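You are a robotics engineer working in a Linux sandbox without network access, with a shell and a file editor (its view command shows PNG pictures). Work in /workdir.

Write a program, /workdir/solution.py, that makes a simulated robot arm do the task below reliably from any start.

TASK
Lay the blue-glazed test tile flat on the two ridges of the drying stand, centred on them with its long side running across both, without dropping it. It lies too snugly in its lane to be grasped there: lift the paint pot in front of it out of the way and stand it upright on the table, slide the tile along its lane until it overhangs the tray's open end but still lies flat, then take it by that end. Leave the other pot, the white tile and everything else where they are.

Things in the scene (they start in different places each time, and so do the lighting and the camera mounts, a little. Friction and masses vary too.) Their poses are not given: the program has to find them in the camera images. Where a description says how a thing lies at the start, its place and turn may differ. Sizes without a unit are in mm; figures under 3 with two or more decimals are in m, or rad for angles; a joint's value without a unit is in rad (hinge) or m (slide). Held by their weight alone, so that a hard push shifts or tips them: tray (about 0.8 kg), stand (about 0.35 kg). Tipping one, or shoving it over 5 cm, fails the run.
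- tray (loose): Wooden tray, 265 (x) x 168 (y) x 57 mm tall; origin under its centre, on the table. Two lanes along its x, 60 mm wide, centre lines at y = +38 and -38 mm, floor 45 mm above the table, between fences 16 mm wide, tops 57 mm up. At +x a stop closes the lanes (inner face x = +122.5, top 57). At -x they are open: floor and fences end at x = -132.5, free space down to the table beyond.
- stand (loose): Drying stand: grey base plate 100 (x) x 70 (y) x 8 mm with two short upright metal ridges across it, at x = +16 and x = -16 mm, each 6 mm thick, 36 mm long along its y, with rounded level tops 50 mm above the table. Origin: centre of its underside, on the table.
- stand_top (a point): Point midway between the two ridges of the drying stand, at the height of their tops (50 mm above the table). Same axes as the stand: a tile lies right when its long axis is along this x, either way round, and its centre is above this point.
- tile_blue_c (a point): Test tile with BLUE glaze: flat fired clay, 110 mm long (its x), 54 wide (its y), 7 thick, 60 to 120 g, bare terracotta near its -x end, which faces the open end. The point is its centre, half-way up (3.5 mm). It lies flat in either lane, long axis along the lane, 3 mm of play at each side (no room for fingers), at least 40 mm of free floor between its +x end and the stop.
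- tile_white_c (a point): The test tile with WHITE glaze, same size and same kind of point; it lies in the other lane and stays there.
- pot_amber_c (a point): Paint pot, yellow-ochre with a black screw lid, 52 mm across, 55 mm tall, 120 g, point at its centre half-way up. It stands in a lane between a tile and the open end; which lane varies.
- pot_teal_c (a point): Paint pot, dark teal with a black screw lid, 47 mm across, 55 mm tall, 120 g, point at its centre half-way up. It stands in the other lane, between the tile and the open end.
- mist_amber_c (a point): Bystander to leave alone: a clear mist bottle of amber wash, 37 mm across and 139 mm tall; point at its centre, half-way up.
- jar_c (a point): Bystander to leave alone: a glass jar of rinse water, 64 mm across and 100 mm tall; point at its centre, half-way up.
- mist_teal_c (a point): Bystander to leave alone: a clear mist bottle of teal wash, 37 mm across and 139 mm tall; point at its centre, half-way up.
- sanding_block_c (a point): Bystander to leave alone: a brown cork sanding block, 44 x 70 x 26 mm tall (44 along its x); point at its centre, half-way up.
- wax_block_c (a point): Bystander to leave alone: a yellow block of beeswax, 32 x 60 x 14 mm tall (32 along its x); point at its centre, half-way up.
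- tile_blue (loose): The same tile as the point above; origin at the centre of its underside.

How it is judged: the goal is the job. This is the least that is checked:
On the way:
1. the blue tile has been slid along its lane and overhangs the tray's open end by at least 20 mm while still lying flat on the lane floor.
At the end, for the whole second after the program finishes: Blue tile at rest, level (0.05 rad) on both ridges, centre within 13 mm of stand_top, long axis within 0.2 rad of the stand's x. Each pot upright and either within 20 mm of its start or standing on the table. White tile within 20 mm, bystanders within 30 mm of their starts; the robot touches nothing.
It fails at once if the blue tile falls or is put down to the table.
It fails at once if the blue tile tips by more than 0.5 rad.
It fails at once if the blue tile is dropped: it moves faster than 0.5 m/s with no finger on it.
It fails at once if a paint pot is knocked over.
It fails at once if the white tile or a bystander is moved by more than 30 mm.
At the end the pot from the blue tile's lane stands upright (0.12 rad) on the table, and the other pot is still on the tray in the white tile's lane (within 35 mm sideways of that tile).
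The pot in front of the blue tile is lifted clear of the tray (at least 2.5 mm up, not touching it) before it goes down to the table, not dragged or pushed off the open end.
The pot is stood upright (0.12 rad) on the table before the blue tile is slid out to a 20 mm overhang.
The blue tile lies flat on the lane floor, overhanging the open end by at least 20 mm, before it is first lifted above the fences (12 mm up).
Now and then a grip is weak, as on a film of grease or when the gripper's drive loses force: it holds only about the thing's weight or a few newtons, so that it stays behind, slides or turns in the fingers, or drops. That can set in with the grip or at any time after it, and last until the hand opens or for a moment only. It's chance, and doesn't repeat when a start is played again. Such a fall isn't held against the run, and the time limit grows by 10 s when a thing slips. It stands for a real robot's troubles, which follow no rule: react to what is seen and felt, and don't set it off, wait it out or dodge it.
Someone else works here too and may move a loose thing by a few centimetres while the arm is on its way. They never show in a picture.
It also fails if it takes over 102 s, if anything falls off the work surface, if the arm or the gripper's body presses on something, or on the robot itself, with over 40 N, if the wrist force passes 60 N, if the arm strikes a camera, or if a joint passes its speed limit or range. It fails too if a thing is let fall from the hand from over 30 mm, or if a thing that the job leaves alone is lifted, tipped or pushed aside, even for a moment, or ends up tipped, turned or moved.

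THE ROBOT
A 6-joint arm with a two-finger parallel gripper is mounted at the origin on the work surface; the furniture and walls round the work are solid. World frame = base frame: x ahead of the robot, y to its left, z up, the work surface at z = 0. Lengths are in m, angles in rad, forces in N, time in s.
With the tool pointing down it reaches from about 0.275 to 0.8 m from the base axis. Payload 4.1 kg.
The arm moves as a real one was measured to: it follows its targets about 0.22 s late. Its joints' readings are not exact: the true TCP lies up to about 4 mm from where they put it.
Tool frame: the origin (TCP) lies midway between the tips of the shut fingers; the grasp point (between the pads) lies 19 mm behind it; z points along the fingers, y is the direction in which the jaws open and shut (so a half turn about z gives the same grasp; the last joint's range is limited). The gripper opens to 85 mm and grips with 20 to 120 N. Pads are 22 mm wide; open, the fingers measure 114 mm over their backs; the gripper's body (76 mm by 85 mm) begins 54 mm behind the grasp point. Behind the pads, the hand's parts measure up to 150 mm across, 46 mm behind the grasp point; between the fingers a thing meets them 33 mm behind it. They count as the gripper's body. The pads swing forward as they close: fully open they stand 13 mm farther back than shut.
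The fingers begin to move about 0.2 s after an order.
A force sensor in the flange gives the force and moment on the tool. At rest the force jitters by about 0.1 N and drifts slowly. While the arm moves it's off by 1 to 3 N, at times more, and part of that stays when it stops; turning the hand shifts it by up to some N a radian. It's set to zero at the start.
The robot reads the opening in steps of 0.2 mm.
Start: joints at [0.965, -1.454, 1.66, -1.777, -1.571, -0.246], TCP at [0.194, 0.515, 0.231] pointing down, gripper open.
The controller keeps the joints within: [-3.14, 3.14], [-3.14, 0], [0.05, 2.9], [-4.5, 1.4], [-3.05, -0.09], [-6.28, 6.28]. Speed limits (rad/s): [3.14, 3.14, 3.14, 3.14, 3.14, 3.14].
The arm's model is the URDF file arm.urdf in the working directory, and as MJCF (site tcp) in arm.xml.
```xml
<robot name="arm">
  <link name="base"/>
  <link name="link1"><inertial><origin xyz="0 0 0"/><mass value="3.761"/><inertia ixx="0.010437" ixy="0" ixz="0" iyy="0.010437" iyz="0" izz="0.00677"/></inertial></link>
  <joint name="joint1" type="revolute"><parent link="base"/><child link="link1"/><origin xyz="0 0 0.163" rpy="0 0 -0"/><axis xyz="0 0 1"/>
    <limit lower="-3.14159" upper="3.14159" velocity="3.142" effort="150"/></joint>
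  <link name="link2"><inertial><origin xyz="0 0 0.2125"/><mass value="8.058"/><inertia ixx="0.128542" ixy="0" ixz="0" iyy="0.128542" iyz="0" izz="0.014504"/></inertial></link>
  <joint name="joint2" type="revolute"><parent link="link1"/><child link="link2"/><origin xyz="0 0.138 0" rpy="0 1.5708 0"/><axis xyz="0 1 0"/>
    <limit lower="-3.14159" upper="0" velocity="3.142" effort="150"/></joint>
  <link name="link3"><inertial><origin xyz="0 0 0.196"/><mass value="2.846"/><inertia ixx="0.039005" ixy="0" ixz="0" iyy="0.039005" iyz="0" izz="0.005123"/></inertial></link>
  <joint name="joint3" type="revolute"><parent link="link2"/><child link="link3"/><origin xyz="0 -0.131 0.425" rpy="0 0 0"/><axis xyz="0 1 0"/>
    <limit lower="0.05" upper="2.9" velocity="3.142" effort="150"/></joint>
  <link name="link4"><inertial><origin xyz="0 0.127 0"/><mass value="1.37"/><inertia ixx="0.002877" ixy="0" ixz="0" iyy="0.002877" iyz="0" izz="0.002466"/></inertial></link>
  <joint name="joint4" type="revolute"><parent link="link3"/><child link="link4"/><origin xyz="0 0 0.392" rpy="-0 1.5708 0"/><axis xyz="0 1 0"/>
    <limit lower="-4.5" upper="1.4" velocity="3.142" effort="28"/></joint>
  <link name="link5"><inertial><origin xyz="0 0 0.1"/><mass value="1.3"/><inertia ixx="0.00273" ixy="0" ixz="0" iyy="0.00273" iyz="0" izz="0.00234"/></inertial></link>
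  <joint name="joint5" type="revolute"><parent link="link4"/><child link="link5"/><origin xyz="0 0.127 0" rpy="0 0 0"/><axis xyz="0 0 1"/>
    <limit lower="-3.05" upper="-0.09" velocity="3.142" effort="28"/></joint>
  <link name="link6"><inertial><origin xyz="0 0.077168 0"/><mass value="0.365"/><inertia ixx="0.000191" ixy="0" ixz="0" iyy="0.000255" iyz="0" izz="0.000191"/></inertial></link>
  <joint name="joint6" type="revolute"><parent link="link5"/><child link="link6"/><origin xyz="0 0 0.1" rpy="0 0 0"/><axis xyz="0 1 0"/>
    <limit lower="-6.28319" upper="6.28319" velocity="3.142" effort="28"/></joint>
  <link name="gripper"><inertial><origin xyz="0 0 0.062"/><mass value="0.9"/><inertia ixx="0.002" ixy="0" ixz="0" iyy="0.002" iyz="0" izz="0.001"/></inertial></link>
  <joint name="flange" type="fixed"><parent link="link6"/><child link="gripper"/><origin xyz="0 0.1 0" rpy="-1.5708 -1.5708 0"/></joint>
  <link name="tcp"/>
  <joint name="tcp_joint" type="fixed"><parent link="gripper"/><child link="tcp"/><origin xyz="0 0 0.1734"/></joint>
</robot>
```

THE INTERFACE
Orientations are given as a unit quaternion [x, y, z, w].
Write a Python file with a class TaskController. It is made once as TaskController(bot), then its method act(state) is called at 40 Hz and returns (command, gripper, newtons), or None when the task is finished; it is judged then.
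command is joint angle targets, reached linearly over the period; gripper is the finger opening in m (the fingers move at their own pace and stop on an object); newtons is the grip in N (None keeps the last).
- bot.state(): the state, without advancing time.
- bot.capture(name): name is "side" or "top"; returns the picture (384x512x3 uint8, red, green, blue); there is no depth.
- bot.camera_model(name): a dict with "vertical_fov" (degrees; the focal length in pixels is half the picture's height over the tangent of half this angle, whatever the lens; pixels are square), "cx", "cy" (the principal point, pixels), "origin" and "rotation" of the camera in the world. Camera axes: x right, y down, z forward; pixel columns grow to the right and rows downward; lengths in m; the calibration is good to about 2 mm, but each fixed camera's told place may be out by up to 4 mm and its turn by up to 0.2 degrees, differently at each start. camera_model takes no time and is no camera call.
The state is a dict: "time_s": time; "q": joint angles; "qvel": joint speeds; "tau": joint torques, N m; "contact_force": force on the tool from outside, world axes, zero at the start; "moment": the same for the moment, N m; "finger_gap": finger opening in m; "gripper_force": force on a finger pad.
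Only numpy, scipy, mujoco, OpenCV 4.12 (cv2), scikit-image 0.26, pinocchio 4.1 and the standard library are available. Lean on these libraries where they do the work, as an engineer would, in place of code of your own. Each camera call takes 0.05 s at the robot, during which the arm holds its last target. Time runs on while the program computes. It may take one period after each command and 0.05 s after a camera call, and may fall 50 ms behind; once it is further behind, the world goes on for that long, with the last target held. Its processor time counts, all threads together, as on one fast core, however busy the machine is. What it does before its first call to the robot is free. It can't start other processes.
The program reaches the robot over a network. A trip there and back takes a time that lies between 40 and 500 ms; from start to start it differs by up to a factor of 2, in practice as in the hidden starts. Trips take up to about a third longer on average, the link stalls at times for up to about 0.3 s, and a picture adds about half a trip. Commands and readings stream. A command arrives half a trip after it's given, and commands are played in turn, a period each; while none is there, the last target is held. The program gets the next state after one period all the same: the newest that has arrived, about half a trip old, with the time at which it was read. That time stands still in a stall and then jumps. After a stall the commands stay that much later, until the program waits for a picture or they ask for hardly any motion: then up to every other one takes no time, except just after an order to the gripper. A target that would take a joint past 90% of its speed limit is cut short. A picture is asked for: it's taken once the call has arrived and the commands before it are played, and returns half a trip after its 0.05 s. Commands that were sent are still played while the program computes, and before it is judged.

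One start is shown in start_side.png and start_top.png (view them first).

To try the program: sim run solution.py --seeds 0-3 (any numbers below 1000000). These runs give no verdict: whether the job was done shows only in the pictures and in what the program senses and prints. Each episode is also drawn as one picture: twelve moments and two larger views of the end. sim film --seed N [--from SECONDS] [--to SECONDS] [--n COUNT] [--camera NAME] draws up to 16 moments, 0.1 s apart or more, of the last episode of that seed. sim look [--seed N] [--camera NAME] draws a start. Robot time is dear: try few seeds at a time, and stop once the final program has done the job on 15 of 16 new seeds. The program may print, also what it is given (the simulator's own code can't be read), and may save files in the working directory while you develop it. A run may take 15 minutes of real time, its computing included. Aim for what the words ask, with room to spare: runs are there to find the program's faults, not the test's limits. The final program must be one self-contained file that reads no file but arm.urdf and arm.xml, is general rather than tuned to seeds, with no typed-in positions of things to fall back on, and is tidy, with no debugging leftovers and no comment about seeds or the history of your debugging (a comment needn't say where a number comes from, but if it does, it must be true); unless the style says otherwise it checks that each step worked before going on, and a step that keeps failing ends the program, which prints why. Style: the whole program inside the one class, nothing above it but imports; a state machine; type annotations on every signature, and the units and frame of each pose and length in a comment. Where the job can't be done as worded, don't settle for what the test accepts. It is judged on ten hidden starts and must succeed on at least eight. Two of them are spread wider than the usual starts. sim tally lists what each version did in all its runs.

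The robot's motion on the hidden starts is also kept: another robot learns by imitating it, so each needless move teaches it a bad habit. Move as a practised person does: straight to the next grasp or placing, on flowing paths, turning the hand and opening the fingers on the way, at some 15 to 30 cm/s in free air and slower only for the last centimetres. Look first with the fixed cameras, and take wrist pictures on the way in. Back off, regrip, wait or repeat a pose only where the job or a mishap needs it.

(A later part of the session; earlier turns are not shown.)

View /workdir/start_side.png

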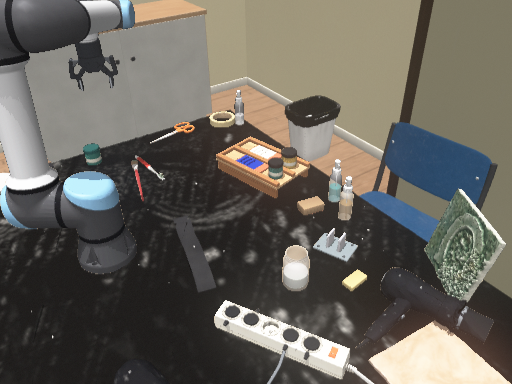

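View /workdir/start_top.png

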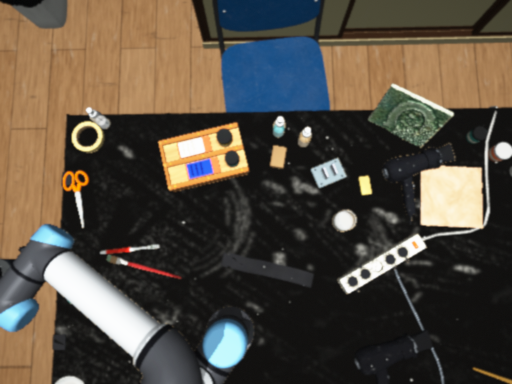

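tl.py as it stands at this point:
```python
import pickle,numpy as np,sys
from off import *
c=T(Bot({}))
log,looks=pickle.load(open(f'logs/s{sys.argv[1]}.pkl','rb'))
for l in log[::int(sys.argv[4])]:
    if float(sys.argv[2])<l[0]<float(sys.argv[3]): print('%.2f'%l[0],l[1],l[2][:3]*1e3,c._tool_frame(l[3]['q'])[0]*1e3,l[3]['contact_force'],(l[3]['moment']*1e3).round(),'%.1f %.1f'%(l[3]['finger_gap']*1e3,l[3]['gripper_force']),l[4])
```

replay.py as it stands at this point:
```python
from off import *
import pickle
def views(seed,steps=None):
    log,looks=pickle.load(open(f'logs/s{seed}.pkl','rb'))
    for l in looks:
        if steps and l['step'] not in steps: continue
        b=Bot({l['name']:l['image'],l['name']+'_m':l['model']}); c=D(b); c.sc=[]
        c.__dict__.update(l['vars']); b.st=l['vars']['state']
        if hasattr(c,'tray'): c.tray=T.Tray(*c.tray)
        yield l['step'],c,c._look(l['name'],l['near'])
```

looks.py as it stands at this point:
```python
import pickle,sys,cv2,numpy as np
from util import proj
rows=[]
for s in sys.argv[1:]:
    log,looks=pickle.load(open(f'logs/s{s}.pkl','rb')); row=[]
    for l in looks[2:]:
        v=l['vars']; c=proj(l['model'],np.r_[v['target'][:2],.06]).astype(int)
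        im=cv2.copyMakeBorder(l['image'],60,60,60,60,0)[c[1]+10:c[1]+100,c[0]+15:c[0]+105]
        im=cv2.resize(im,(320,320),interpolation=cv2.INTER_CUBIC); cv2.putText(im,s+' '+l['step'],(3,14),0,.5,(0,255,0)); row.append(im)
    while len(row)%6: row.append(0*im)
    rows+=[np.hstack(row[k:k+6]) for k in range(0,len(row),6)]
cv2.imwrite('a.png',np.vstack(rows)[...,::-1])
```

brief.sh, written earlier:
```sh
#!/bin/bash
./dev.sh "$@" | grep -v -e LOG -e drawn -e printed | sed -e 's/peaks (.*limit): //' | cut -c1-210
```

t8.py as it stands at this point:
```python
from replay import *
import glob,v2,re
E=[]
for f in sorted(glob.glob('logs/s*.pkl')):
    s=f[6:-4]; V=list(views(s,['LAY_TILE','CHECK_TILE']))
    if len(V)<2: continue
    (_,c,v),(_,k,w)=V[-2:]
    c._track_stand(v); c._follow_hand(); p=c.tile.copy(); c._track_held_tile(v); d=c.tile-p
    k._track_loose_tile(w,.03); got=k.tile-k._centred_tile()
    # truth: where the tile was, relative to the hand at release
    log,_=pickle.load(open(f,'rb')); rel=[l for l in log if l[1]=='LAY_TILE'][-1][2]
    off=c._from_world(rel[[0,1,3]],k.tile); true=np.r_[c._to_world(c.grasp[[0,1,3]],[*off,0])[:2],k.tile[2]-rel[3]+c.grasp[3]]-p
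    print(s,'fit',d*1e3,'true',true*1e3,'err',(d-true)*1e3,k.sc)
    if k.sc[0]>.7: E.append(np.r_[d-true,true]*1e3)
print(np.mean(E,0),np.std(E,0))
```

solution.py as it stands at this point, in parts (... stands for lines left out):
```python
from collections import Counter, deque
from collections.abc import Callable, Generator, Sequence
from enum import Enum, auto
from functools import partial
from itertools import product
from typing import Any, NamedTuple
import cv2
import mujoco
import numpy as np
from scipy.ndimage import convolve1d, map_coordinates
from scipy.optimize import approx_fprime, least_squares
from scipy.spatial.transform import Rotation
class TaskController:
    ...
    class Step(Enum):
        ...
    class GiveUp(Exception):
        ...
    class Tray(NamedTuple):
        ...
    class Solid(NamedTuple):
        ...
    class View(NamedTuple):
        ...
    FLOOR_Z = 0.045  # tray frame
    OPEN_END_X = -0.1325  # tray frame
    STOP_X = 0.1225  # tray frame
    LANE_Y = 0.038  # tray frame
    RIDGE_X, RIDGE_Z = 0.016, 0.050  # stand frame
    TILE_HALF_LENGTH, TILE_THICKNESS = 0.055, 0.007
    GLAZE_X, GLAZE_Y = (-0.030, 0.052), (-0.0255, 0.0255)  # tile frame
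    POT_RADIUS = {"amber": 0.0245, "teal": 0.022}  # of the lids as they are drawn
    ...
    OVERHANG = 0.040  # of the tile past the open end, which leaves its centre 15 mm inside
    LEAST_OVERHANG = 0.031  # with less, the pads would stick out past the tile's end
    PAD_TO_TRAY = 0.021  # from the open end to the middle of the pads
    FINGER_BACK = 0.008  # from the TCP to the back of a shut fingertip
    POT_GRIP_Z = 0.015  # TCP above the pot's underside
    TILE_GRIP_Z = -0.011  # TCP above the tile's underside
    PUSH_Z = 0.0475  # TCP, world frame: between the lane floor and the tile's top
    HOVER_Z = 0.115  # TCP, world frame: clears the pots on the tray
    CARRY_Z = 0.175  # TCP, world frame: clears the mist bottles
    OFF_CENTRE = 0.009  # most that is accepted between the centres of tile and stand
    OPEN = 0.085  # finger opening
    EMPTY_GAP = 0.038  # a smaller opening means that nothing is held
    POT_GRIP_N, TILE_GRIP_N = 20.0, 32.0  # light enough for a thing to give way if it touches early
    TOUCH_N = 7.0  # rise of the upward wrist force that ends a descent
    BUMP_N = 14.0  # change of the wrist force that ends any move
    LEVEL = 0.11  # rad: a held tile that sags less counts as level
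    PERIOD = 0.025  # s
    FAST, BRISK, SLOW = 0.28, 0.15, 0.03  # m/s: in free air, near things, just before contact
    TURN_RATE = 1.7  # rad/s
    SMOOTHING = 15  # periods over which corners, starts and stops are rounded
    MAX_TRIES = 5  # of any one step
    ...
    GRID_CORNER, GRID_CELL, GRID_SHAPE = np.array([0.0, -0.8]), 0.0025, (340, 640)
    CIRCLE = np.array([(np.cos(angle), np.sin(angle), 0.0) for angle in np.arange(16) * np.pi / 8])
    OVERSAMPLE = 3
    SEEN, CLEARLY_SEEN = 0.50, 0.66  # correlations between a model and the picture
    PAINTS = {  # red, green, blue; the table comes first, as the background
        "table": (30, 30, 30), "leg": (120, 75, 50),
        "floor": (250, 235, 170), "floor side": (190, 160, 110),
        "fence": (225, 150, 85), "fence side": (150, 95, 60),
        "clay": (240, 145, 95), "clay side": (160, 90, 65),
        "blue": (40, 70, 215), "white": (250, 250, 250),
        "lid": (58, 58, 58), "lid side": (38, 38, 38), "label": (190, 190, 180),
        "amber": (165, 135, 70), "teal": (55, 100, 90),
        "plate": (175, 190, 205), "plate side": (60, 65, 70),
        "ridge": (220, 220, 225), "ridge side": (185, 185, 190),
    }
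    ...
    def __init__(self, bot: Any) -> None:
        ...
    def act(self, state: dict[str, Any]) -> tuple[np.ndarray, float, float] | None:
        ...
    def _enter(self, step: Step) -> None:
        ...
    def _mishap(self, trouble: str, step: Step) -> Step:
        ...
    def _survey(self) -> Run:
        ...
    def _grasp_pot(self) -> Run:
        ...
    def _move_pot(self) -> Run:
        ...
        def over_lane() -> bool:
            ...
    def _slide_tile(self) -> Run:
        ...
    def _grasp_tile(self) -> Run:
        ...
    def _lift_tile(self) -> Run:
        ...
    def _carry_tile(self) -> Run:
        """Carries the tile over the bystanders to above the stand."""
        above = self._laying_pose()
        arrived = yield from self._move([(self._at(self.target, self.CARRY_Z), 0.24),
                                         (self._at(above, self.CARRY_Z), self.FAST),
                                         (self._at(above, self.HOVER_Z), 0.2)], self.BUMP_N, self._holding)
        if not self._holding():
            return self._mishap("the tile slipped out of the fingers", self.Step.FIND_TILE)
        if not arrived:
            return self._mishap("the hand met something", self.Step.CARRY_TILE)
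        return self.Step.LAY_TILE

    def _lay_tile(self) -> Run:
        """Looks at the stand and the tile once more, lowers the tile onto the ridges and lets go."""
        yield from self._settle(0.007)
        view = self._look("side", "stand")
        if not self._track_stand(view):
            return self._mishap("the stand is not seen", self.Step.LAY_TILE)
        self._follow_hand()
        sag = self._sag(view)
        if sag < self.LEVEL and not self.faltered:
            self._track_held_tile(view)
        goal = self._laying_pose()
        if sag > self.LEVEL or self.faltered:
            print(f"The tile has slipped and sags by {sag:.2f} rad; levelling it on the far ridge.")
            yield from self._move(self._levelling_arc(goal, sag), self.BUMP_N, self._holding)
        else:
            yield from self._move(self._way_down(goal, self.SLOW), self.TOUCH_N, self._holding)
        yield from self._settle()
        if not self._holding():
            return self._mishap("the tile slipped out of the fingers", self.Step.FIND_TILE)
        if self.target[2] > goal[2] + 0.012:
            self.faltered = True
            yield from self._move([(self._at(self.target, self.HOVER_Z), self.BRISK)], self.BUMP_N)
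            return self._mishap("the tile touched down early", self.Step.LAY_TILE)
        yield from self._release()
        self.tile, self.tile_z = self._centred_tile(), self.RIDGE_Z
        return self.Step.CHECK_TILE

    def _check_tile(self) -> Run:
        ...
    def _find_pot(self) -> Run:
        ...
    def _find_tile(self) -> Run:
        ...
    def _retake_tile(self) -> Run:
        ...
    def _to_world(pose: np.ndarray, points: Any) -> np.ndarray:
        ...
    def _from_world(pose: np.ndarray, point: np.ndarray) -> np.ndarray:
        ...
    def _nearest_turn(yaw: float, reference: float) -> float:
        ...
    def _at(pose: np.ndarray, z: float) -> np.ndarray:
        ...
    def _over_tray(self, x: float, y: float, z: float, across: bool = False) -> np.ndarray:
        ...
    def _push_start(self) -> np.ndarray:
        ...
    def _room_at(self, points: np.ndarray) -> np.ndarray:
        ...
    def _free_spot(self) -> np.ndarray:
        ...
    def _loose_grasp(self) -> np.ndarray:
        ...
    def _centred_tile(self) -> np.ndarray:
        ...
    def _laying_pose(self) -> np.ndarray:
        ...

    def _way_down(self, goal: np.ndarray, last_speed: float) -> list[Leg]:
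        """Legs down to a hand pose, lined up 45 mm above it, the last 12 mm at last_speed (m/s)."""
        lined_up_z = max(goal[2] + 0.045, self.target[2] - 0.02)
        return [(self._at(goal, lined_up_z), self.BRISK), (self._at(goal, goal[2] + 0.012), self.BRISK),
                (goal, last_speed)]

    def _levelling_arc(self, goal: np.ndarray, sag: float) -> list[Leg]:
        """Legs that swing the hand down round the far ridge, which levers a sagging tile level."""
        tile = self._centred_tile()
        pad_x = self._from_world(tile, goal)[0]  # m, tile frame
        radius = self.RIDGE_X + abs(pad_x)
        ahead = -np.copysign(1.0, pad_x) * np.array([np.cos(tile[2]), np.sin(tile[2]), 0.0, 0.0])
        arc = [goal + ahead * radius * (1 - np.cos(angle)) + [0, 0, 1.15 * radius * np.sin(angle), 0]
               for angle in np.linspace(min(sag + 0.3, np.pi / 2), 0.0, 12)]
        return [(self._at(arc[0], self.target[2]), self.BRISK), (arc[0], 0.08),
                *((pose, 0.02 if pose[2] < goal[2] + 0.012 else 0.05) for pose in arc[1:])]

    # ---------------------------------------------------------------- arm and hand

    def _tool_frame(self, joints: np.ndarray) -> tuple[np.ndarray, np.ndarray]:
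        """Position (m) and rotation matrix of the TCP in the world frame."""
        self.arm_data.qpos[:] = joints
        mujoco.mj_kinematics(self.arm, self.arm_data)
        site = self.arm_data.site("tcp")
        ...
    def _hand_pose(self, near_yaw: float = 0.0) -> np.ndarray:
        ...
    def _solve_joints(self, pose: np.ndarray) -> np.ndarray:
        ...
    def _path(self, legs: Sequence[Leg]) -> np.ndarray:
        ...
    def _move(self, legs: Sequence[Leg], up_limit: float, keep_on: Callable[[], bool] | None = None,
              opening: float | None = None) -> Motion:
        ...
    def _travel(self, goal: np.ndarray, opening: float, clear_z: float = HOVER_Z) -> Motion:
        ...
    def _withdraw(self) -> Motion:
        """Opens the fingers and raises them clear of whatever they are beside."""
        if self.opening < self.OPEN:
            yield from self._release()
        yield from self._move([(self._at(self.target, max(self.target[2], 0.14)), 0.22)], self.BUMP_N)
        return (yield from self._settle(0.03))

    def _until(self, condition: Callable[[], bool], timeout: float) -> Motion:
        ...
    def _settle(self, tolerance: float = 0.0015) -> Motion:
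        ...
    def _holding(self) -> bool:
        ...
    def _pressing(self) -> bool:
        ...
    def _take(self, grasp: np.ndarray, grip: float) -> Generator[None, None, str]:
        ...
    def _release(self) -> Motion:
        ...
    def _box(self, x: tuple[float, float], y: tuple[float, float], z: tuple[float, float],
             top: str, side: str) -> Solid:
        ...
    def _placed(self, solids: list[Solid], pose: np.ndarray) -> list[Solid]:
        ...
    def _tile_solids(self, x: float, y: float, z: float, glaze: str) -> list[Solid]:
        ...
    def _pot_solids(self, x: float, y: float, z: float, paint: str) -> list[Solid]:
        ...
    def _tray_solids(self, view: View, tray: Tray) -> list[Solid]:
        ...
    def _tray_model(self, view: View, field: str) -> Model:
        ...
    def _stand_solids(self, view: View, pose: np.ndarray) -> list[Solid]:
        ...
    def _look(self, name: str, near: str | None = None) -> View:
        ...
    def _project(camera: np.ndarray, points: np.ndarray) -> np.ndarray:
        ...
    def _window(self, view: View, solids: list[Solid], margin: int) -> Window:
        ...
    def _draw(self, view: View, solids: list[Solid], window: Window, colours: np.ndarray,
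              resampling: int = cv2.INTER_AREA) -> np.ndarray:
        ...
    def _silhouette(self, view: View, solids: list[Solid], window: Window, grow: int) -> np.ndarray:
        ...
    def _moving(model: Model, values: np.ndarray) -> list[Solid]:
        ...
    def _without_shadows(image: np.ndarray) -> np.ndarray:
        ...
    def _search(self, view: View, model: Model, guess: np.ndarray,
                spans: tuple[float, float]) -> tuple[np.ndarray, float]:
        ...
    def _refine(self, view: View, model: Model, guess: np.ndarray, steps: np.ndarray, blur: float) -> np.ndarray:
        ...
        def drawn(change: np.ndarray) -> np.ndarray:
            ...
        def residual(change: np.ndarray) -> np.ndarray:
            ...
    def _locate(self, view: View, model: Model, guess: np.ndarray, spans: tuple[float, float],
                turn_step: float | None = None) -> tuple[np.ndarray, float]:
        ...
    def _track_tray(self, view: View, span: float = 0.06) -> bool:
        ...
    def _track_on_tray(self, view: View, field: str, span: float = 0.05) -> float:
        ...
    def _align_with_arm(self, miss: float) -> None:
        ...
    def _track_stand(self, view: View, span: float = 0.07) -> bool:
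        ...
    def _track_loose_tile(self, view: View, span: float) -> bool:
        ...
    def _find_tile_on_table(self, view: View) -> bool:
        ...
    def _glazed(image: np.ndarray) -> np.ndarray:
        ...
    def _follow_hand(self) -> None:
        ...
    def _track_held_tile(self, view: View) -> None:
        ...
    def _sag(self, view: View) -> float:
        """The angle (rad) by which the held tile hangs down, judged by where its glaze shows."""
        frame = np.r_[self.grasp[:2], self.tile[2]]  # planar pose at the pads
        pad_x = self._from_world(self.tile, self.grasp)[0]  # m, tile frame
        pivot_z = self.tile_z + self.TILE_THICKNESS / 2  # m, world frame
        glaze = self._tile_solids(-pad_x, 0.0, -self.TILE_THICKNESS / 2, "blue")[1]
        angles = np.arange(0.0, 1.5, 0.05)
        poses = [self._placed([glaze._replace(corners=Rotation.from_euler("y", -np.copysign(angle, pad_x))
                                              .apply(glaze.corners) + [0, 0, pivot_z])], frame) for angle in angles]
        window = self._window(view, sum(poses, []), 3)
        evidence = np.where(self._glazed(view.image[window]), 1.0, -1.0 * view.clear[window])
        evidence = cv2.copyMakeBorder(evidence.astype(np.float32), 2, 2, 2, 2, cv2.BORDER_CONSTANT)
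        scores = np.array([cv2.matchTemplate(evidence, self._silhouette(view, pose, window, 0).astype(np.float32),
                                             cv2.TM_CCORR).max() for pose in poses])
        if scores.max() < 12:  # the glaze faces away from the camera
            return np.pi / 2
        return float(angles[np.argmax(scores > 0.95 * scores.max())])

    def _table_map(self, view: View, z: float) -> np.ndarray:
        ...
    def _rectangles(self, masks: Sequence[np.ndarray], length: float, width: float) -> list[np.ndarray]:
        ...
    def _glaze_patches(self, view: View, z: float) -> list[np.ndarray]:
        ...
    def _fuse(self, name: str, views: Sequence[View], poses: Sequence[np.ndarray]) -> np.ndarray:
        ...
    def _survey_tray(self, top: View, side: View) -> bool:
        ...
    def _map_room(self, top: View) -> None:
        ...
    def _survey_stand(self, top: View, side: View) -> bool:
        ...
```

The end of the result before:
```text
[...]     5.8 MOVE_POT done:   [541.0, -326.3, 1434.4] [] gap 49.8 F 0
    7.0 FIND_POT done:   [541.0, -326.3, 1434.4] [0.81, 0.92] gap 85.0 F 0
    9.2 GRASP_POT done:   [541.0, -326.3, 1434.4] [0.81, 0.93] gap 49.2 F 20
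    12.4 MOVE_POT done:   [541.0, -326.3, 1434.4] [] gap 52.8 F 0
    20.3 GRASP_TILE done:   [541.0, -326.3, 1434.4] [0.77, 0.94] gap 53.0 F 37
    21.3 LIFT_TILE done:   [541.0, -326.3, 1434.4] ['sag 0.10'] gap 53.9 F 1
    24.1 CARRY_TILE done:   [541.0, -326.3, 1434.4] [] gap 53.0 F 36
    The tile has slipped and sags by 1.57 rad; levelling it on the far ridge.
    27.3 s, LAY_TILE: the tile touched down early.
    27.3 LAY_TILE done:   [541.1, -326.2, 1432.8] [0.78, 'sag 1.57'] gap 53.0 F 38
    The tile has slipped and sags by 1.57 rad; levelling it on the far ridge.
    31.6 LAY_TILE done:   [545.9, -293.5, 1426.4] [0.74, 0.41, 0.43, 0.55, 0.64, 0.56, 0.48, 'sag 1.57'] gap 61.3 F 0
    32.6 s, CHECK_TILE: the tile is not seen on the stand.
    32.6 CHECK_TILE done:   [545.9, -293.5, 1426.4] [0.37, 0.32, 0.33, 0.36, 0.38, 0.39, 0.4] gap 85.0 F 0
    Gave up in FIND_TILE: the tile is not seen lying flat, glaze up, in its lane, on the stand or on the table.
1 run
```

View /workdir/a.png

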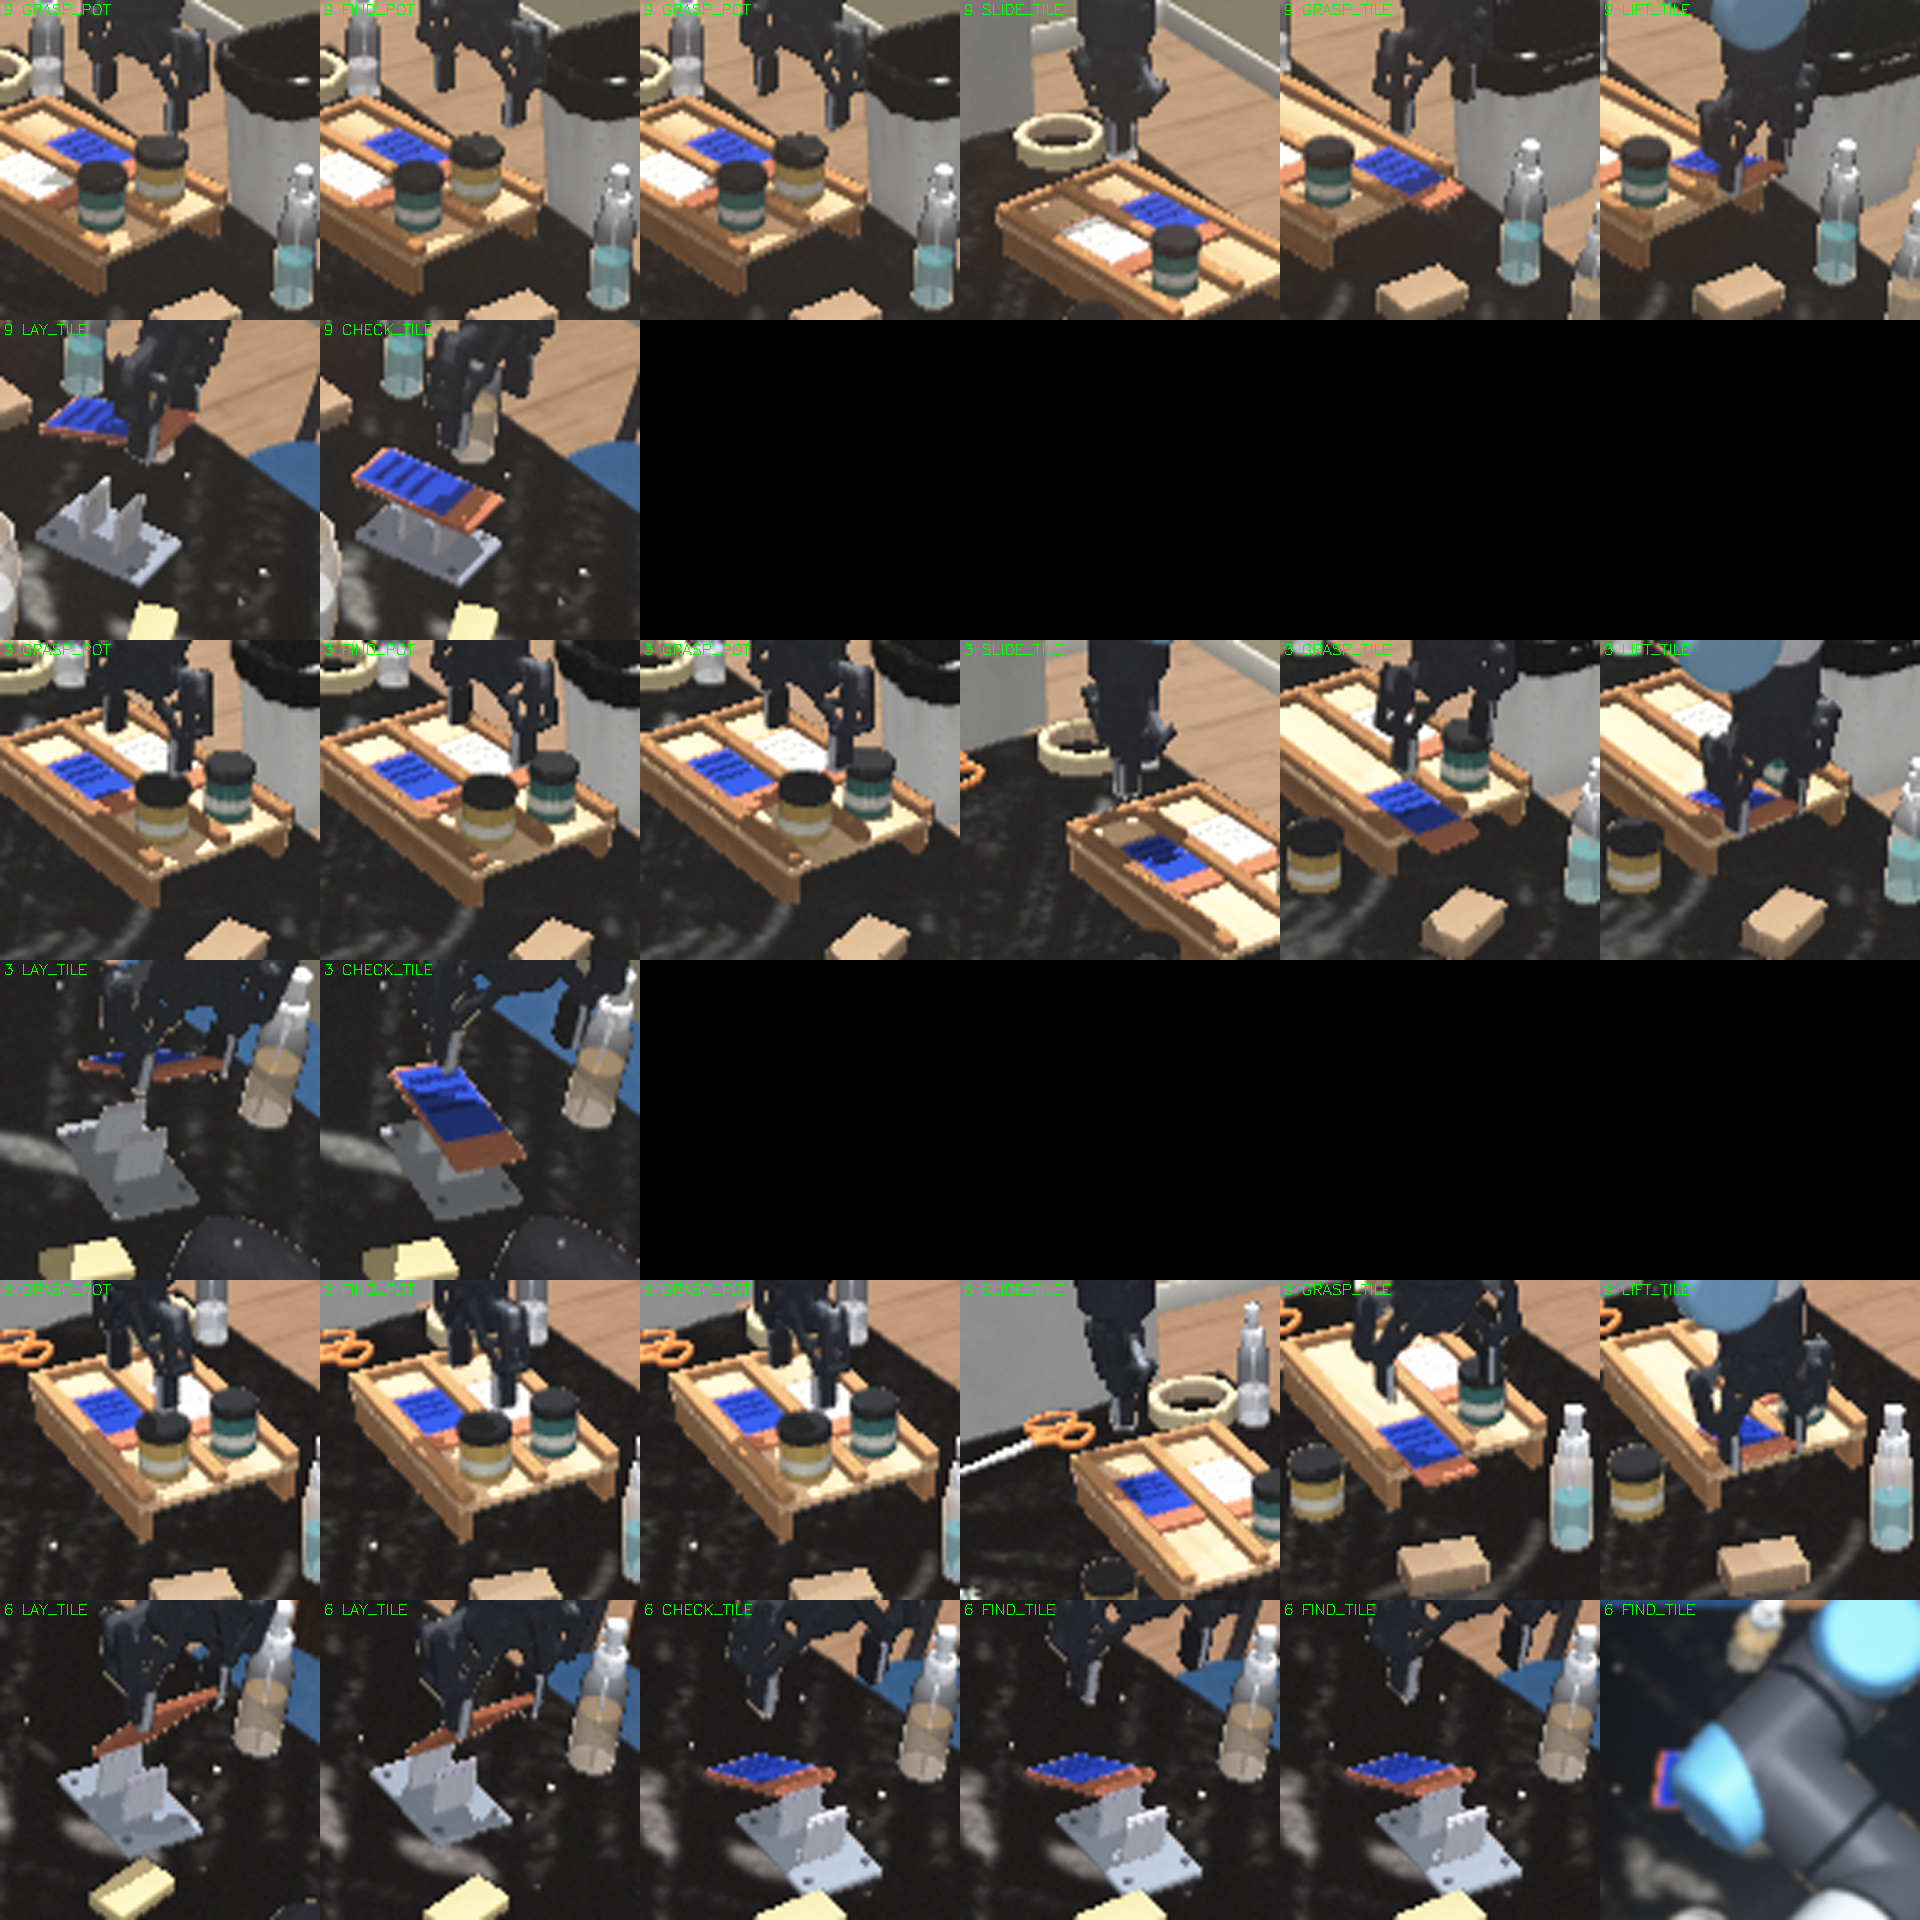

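```bash
cd /workdir; python tl.py 6 24 27.4 4 | cut -c1-130
```

```text
24.07 LAY_TILE [ 536.1 -362.   115. ] [ 535.8 -359.1  137.1] [-0.7  0.1 -0.5] [-107.   17.  -17.] 53.0 36.3 0.0
24.17 LAY_TILE [ 536.1 -362.   115. ] [ 535.9 -360.8  125.9] [-1.1  0.2 -1. ] [-71.  13.  -9.] 53.0 36.3 0.0
24.48 LAY_TILE [ 536.1 -361.9  115. ] [ 536.2 -362.3  116.3] [-1.2 -1.3  2.5] [-317.   48.  -28.] 53.0 36.7 0.0
24.55 LAY_TILE [ 536.5 -359.3  115. ] [ 536.2 -362.2  115.7] [-1.1 -1.   2.3] [-309.   64.  -14.] 53.0 36.6 0.0
24.68 LAY_TILE [ 537.8 -350.1  115. ] [ 536.2 -362.2  115.4] [-0.8 -1.3  2.6] [-348.   66.  -15.] 53.0 36.6 0.0
24.77 LAY_TILE [ 539.7 -336.   115. ] [ 536.3 -361.5  115.3] [-1.4 -1.8  3. ] [-425.   91.  -26.] 53.0 36.6 0.0
24.88 LAY_TILE [ 541.7 -322.   114.5] [ 536.8 -357.6  115.3] [-1.2 -2.5  2.8] [-482.  113.  -32.] 53.0 36.6 0.0
24.98 LAY_TILE [ 543.  -313.   111.4] [ 538.  -349.3  115.3] [-0.6 -2.2  2.6] [-433.   97.  -15.] 53.0 36.6 0.0
25.07 LAY_TILE [ 543.3 -310.8  105.1] [ 539.8 -337.8  115.2] [-0.7 -1.1  3.2] [-342.   69.  -20.] 53.0 36.6 0.0
25.18 LAY_TILE [ 543.  -312.5  100.1] [ 541.4 -326.4  114.1] [-0.6 -0.1  3.2] [-246.   57.  -12.] 53.0 36.6 0.0
25.27 LAY_TILE [ 542.5 -316.6   98.2] [ 542.4 -318.2  110.6] [-0.9  0.3 -0.2] [-59.  33. -23.] 53.0 36.4 0.0
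25.38 LAY_TILE [ 541.8 -321.4   97.2] [ 542.9 -314.5  106. ] [-0.7  0.8 -0.6] [ 39.  12. -17.] 53.0 36.4 0.0
25.47 LAY_TILE [ 541.1 -326.1   95.7] [ 542.7 -314.5  102.3] [-0.5  0.7 -0.6] [-10.  19. -14.] 53.0 36.4 0.0
25.56 LAY_TILE [ 540.5 -330.6   93.8] [ 542.4 -316.5   99.9] [-0.4  0.7 -0.8] [20. 29. 12.] 53.0 36.4 0.0
25.68 LAY_TILE [ 539.9 -334.9   91.3] [ 541.8 -320.8   97.7] [-0.8  1.1 -0.4] [157.  19.   4.] 53.0 36.3 0.0
25.77 LAY_TILE [ 539.3 -339.    88.5] [ 541.3 -324.9   96.1] [-0.7  1.2  0.1] [135.   5.  -6.] 53.0 36.4 0.0
25.88 LAY_TILE [ 538.8 -342.8   85.3] [ 540.8 -329.1   94.1] [-0.8  1.4  0.1] [252.  -2.   7.] 53.0 36.4 0.0
25.98 LAY_TILE [ 538.3 -346.2   81.7] [ 540.2 -333.4   91.8] [-0.8  1.3  0.6] [281. -10. -14.] 53.0 36.4 0.0
26.01 LAY_TILE [ 537.9 -349.3   77.9] [ 540.  -334.8   91. ] [-0.9  1.5  0.3] [275.  -3.  -3.] 53.0 36.4 0.0
26.17 LAY_TILE [ 538.2 -348.    78.7] [ 539.3 -341.    86.7] [-1.7  4.8 15.6] [1406.  339.   40.] 53.0 37.9 0.0
26.27 LAY_TILE [ 539.3 -341.    86.7] [ 539.7 -344.3   85.7] [-2.3  6.6 30.2] [2002.  585.   69.] 53.0 39.5 0.0
26.37 LAY_TILE [ 539.3 -341.    86.7] [ 539.6 -347.6   84.1] [-6.2  7.1 43.8] [1932. 1656.  140.] 53.0 42.0 0.0
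26.48 LAY_TILE [ 539.3 -341.    86.7] [ 539.6 -348.3   83.9] [-4.5  3.5 31.7] [982. 944.  15.] 53.0 41.4 0.0
26.57 LAY_TILE [ 539.3 -341.    86.7] [ 539.5 -345.2   85.1] [ 0.  -2.1  7.5] [-1088.  -187.   -28.] 53.0 39.2 0.0
26.67 LAY_TILE [ 539.3 -341.    86.7] [ 539.3 -343.1   85.7] [-0.8 -0.9  1.8] [-610.  -10.  -13.] 53.0 38.7 0.0
26.77 LAY_TILE [ 539.3 -341.    86.8] [ 539.2 -341.8   86.1] [-0.6 -0.5 -0.4] [-300.   31.  -17.] 53.0 38.4 0.0
26.87 LAY_TILE [ 539.3 -341.    89.4] [ 539.2 -341.4   86.3] [-0.8 -0.6 -0.8] [-279.   51.  -19.] 53.0 38.3 0.0
26.98 LAY_TILE [ 539.3 -341.    98.5] [ 539.2 -341.2   86.5] [-0.8 -0.5 -1. ] [-274.   61.  -26.] 53.0 38.3 0.0
27.07 LAY_TILE [ 539.3 -341.   109.5] [ 539.2 -341.1   87.1] [-1.2 -0.7 -1.5] [-283.   65.  -30.] 53.0 38.3 0.0
27.17 LAY_TILE [ 539.3 -341.   114.4] [ 539.1 -341.    90.2] [-0.4 -0.3 -1.7] [-272.   76.   -7.] 53.0 38.3 0.0
27.27 LAY_TILE [ 539.3 -341.   115. ] [ 539.2 -341.    97.8] [-0.8 -0.  -1.4] [-199.   71.   -7.] 53.0 38.3 0.0
27.38 LAY_TILE [ 539.3 -341.   115. ] [ 539.3 -341.1  105.6] [-1.1  0.1 -1.4] [-77.  43. -16.] 53.0 38.3 0.0
```

```bash
cd /workdir; python - <<'E'
s=open('solution.py').read()
def rep(a,b,n=1):
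    global s
    assert s.count(a)==n,(a,s.count(a))
    s=s.replace(a,b)
i=s.index("    def _levelling_arc"); j=s.index("    # ---------------------------------------------------------------- arm and hand")
s=s[:i]+'''    def _levelling_way(self, goal: np.ndarray, sag: float) -> list[Leg]:
        """Legs down to the laying pose on which the far ridge levers a sagging tile level.

        They run straight down, except that a steep tile's end is first brought beyond that ridge.
        """
        tile = self._centred_tile()
        pad_x = self._from_world(tile, goal)[0]  # m, tile frame
        ahead = -np.copysign(1.0, pad_x) * np.array([np.cos(tile[2]), np.sin(tile[2]), 0.0, 0.0])
        to_ridge, to_end = abs(pad_x) + self.RIDGE_X, abs(pad_x) + self.TILE_HALF_LENGTH  # m from the pads
        poses = []
        for angle in np.linspace(min(sag + 0.3, 1.5), 0.0, 12):
            lever = min(to_ridge / np.cos(angle), to_end - 0.012)
            poses.append(goal + ahead * (to_ridge - lever * np.cos(angle)) + [0, 0, lever * np.sin(angle), 0])
        return [(self._at(poses[0], self.target[2]), self.BRISK), (poses[0], 0.08),
                *((pose, 0.02 if pose[2] < goal[2] + 0.012 else 0.05) for pose in poses[1:])]

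'''+s[j:]
rep("_levelling_arc","_levelling_way")
rep("(self._at(above, self.HOVER_Z), 0.2)","(self._at(above, self.LOOK_Z), 0.2)")
rep("[(self._at(self.target, self.HOVER_Z), self.BRISK)], self.BUMP_N)","[(self._at(self.target, self.LOOK_Z), self.BRISK)], self.BUMP_N)")
rep("max(self.target[2], 0.14)","max(self.target[2], self.LOOK_Z)")
rep("    CARRY_Z =","    LOOK_Z = 0.135  # TCP, world frame: shows what is below, and keeps a hanging tile off the ridges\n    CARRY_Z =")
rep("np.arange(0.0, 1.5, 0.05)","np.arange(0.0, 1.2, 0.03)")
open('solution.py','w').write(s)
E
cat > t9.py <<'E'
from replay import *
import glob
for f in sorted(glob.glob('logs/s*.pkl')):
    r=[]
    for st,c,v in views(f[6:-4],['LAY_TILE','LIFT_TILE']): c._follow_hand(); r.append((st[:4],round(c._sag(v),2)))
    print(f,r)
E
python t9.py
for a in "6 17" "7 999"; do set -- $a; (echo "N=$2"; cat fD.py) > f.py; ./brief.sh $1 f.py | grep -v -e SURVEY  -e SLIDE -e POT| sed 's/tray.*stand/ /'; done
```

```text
logs/s0.pkl [('LIFT', 0.0), ('LAY_', 0.03)]
logs/s1.pkl [('LIFT', 0.0), ('LIFT', 0.0), ('LAY_', 0.0)]
logs/s11.pkl [('LIFT', 0.0), ('LAY_', 0.0)]
logs/s2.pkl [('LIFT', 0.0), ('LIFT', 0.0), ('LAY_', 0.0)]
logs/s3.pkl [('LIFT', 0.24), ('LAY_', 0.51)]
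logs/s4.pkl [('LIFT', 0.0), ('LAY_', 0.0)]
logs/s5.pkl [('LIFT', 0.0), ('LAY_', 0.0)]
logs/s6.pkl [('LIFT', 0.27), ('LAY_', 1.57), ('LAY_', 1.57)]
logs/s7.pkl [('LIFT', 0.0), ('LAY_', 0.0)]
logs/s9.pkl [('LIFT', 0.27), ('LAY_', 0.3)]
logs/s9a.pkl [('LIFT', 0.15), ('LIFT', 0.0), ('LIFT', 0.0), ('LAY_', 0.0)]
seed 6: ran (30.77 s, 0.58 s of it while the program computed)
  {'wrist_N': 12.53, 'joint_speed': 0.62}
    19.5 GRASP_TILE done:   [541.0, -326.3, 1434.4] [0.77, 0.94] gap 53.0 F 37
    20.6 LIFT_TILE done:   [541.0, -326.3, 1434.4] ['sag 0.27'] gap 53.9 F 1
    23.2 CARRY_TILE done:   [541.0, -326.3, 1434.4] [] gap 53.0 F 36
    The tile has slipped and sags by 1.57 rad; levelling it on the far ridge.
    27.9 LAY_TILE done:   [541.0, -326.4, 1434.0] [0.81, 'sag 1.57'] gap 56.7 F 0
    28.9 s, CHECK_TILE: the tile is not seen on the stand.
    28.9 CHECK_TILE done:   [541.0, -326.4, 1434.0] [0.37, 0.34, 0.34, 0.36, 0.38, 0.41, 0.42] gap 85.0 F 0
    Gave up in FIND_TILE: the tile is not seen lying flat, glaze up, in its lane, on the stand or on the table.
1 run
seed 7: stopped at 25.68 s: the force at the wrist passed 60 N (25.68 s, 0.64 s of it while the program computed)
  {'wrist_N': 61.49, 'joint_speed': 0.61}
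    19.9 GRASP_TILE done:   [511.7, -237.9, 1842.4] [0.74, 0.85] gap 53.0 F 39
    20.9 LIFT_TILE done:   [511.7, -237.9, 1842.4] ['sag 0.18'] gap 53.9 F 3
    22.8 CARRY_TILE done:   [511.7, -237.9, 1842.4] [] gap 53.9 F 1
    The tile has slipped and sags by 1.57 rad; levelling it on the far ridge.
1 run
```

```bash
cd /workdir; python tl.py 6 24.8 28 5 | cut -c1-130; python looks.py 6; sim film --seed 7 --from 21.5 --to 25.6 --n 6 --camera side
```

View /workdir/a.png

View /workdir/pics/part_2_7.png

```text
24.86 LAY_TILE [ 538.7 -343.5  110.3] [ 540.7 -328.4  115.8] [-0.8  0.8 -0.6] [-37.  23.   1.] 53.0 36.3 0.0
24.98 LAY_TILE [ 537.9 -349.   107.5] [ 540.  -334.   113.9] [-0.6  0.5 -0.8] [-22.  15.   6.] 53.0 36.3 0.0
25.10 LAY_TILE [ 537.2 -354.1  104. ] [ 539.2 -339.3  111.8] [-0.2  1.3 -0.7] [-18.  33.  10.] 53.0 36.3 0.0
25.22 LAY_TILE [ 536.6 -358.2   99.6] [ 538.5 -344.5  109.5] [-0.8  1.1 -0.8] [-31.  23.   0.] 53.0 36.3 0.0
25.36 LAY_TILE [ 536.2 -361.1   94.3] [ 537.7 -350.5  106. ] [-0.8  2.3  0.9] [467. -15.  27.] 53.0 36.4 0.0
25.48 LAY_TILE [ 536.1 -361.9   88.3] [ 537.1 -354.8  102.4] [-0.7  1.   0.5] [200.   2.  -2.] 53.0 36.4 0.0
25.59 LAY_TILE [ 536.1 -362.    82.1] [ 536.7 -358.2   98.1] [-0.8  0.9  0.2] [223. -13.  -4.] 53.0 36.4 0.0
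25.73 LAY_TILE [ 536.1 -362.    75.8] [ 536.4 -360.5   92.3] [-0.9  1.4  0.3] [276. -14.  -5.] 53.0 36.4 0.0
25.86 LAY_TILE [ 536.1 -362.    69.6] [ 536.2 -361.4   86. ] [-0.4  1.6  0.5] [291. -35.  -5.] 53.0 36.4 0.0
25.98 LAY_TILE [ 536.1 -362.    63.3] [ 536.2 -361.7   79.8] [-0.9  1.2  0.7] [282. -11. -27.] 53.0 36.4 0.0
26.01 LAY_TILE [ 536.1 -362.    57.3] [ 536.2 -361.7   78.6] [-0.9  1.3  0.6] [285. -13.  -4.] 53.0 36.4 0.0
26.21 LAY_TILE [ 536.1 -362.    52.7] [ 536.1 -361.9   69.2] [-0.7  0.7 -1.1] [-46.  48.  -7.] 53.0 36.4 0.0
26.33 LAY_TILE [ 536.1 -362.    49.9] [ 536.4 -362.6   65.4] [-2.  -2.8 12.7] [-455.  344.   37.] 53.0 37.5 0.0
26.48 LAY_TILE [ 536.1 -362.    47.4] [ 536.6 -362.8   60.2] [-1.6 -2.6 10.8] [-365.   45.  -13.] 53.0 37.4 0.0
26.60 LAY_TILE [ 536.1 -362.    44.9] [ 536.5 -362.5   55.6] [-0.9 -0.7 10.2] [105. -13. -19.] 53.0 37.4 0.0
26.73 LAY_TILE [ 536.1 -362.    42.4] [ 536.6 -362.5   52.2] [-0.6 -0.9 10.3] [137.  11.  25.] 53.0 37.5 0.0
26.85 LAY_TILE [ 536.1 -362.    40.2] [ 536.6 -362.4   49.4] [-1.7 -0.4 10.9] [243.  88.  13.] 53.0 37.6 0.0
26.98 LAY_TILE [ 536.1 -362.    39.1] [ 536.6 -362.4   46.8] [-0.6 -0.1 11. ] [307. -53. -20.] 53.0 37.7 0.0
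27.11 LAY_TILE [ 536.1 -362.    39. ] [ 536.6 -362.4   44.2] [-1.2 -0.3 11.1] [316.  64.  10.] 53.0 37.6 0.0
27.23 LAY_TILE [ 536.1 -362.    39. ] [ 536.6 -362.4   42.1] [-0.7 -0.2 11.3] [ 304. -115.  -33.] 53.0 37.6 0.0
27.36 LAY_TILE [ 536.1 -362.    39. ] [ 536.6 -362.4   40.9] [-0.9  0.2 12.6] [361.  -5.  -1.] 53.0 37.7 0.0
27.48 LAY_TILE [ 536.1 -362.    39. ] [ 536.7 -362.5   40.4] [-1.2 -0.1 13.1] [337.  45.   9.] 53.0 37.7 0.0
27.61 LAY_TILE [ 536.1 -362.    39. ] [ 536.7 -362.5   40.3] [-0.9 -0.  12.6] [282.  48.  17.] 53.0 37.7 0.085
27.73 LAY_TILE [ 536.1 -362.    39. ] [ 536.7 -362.5   40.2] [-0.7  0.4 12.2] [409. -71. -17.] 53.0 37.7 0.085
27.86 LAY_TILE [ 536.1 -362.    39. ] [ 536.7 -362.4   40.2] [-1.   0.5 12.2] [400.  -7. -20.] 53.0 37.7 0.085
27.98 CHECK_TILE [ 536.1 -362.    39.5] [ 536.2 -362.    39.3] [-0.8  0.1  0.2] [-23.  43.  -5.] 62.6 0.0 0.085
picture: /workdir/pics/part_2_7.png
```

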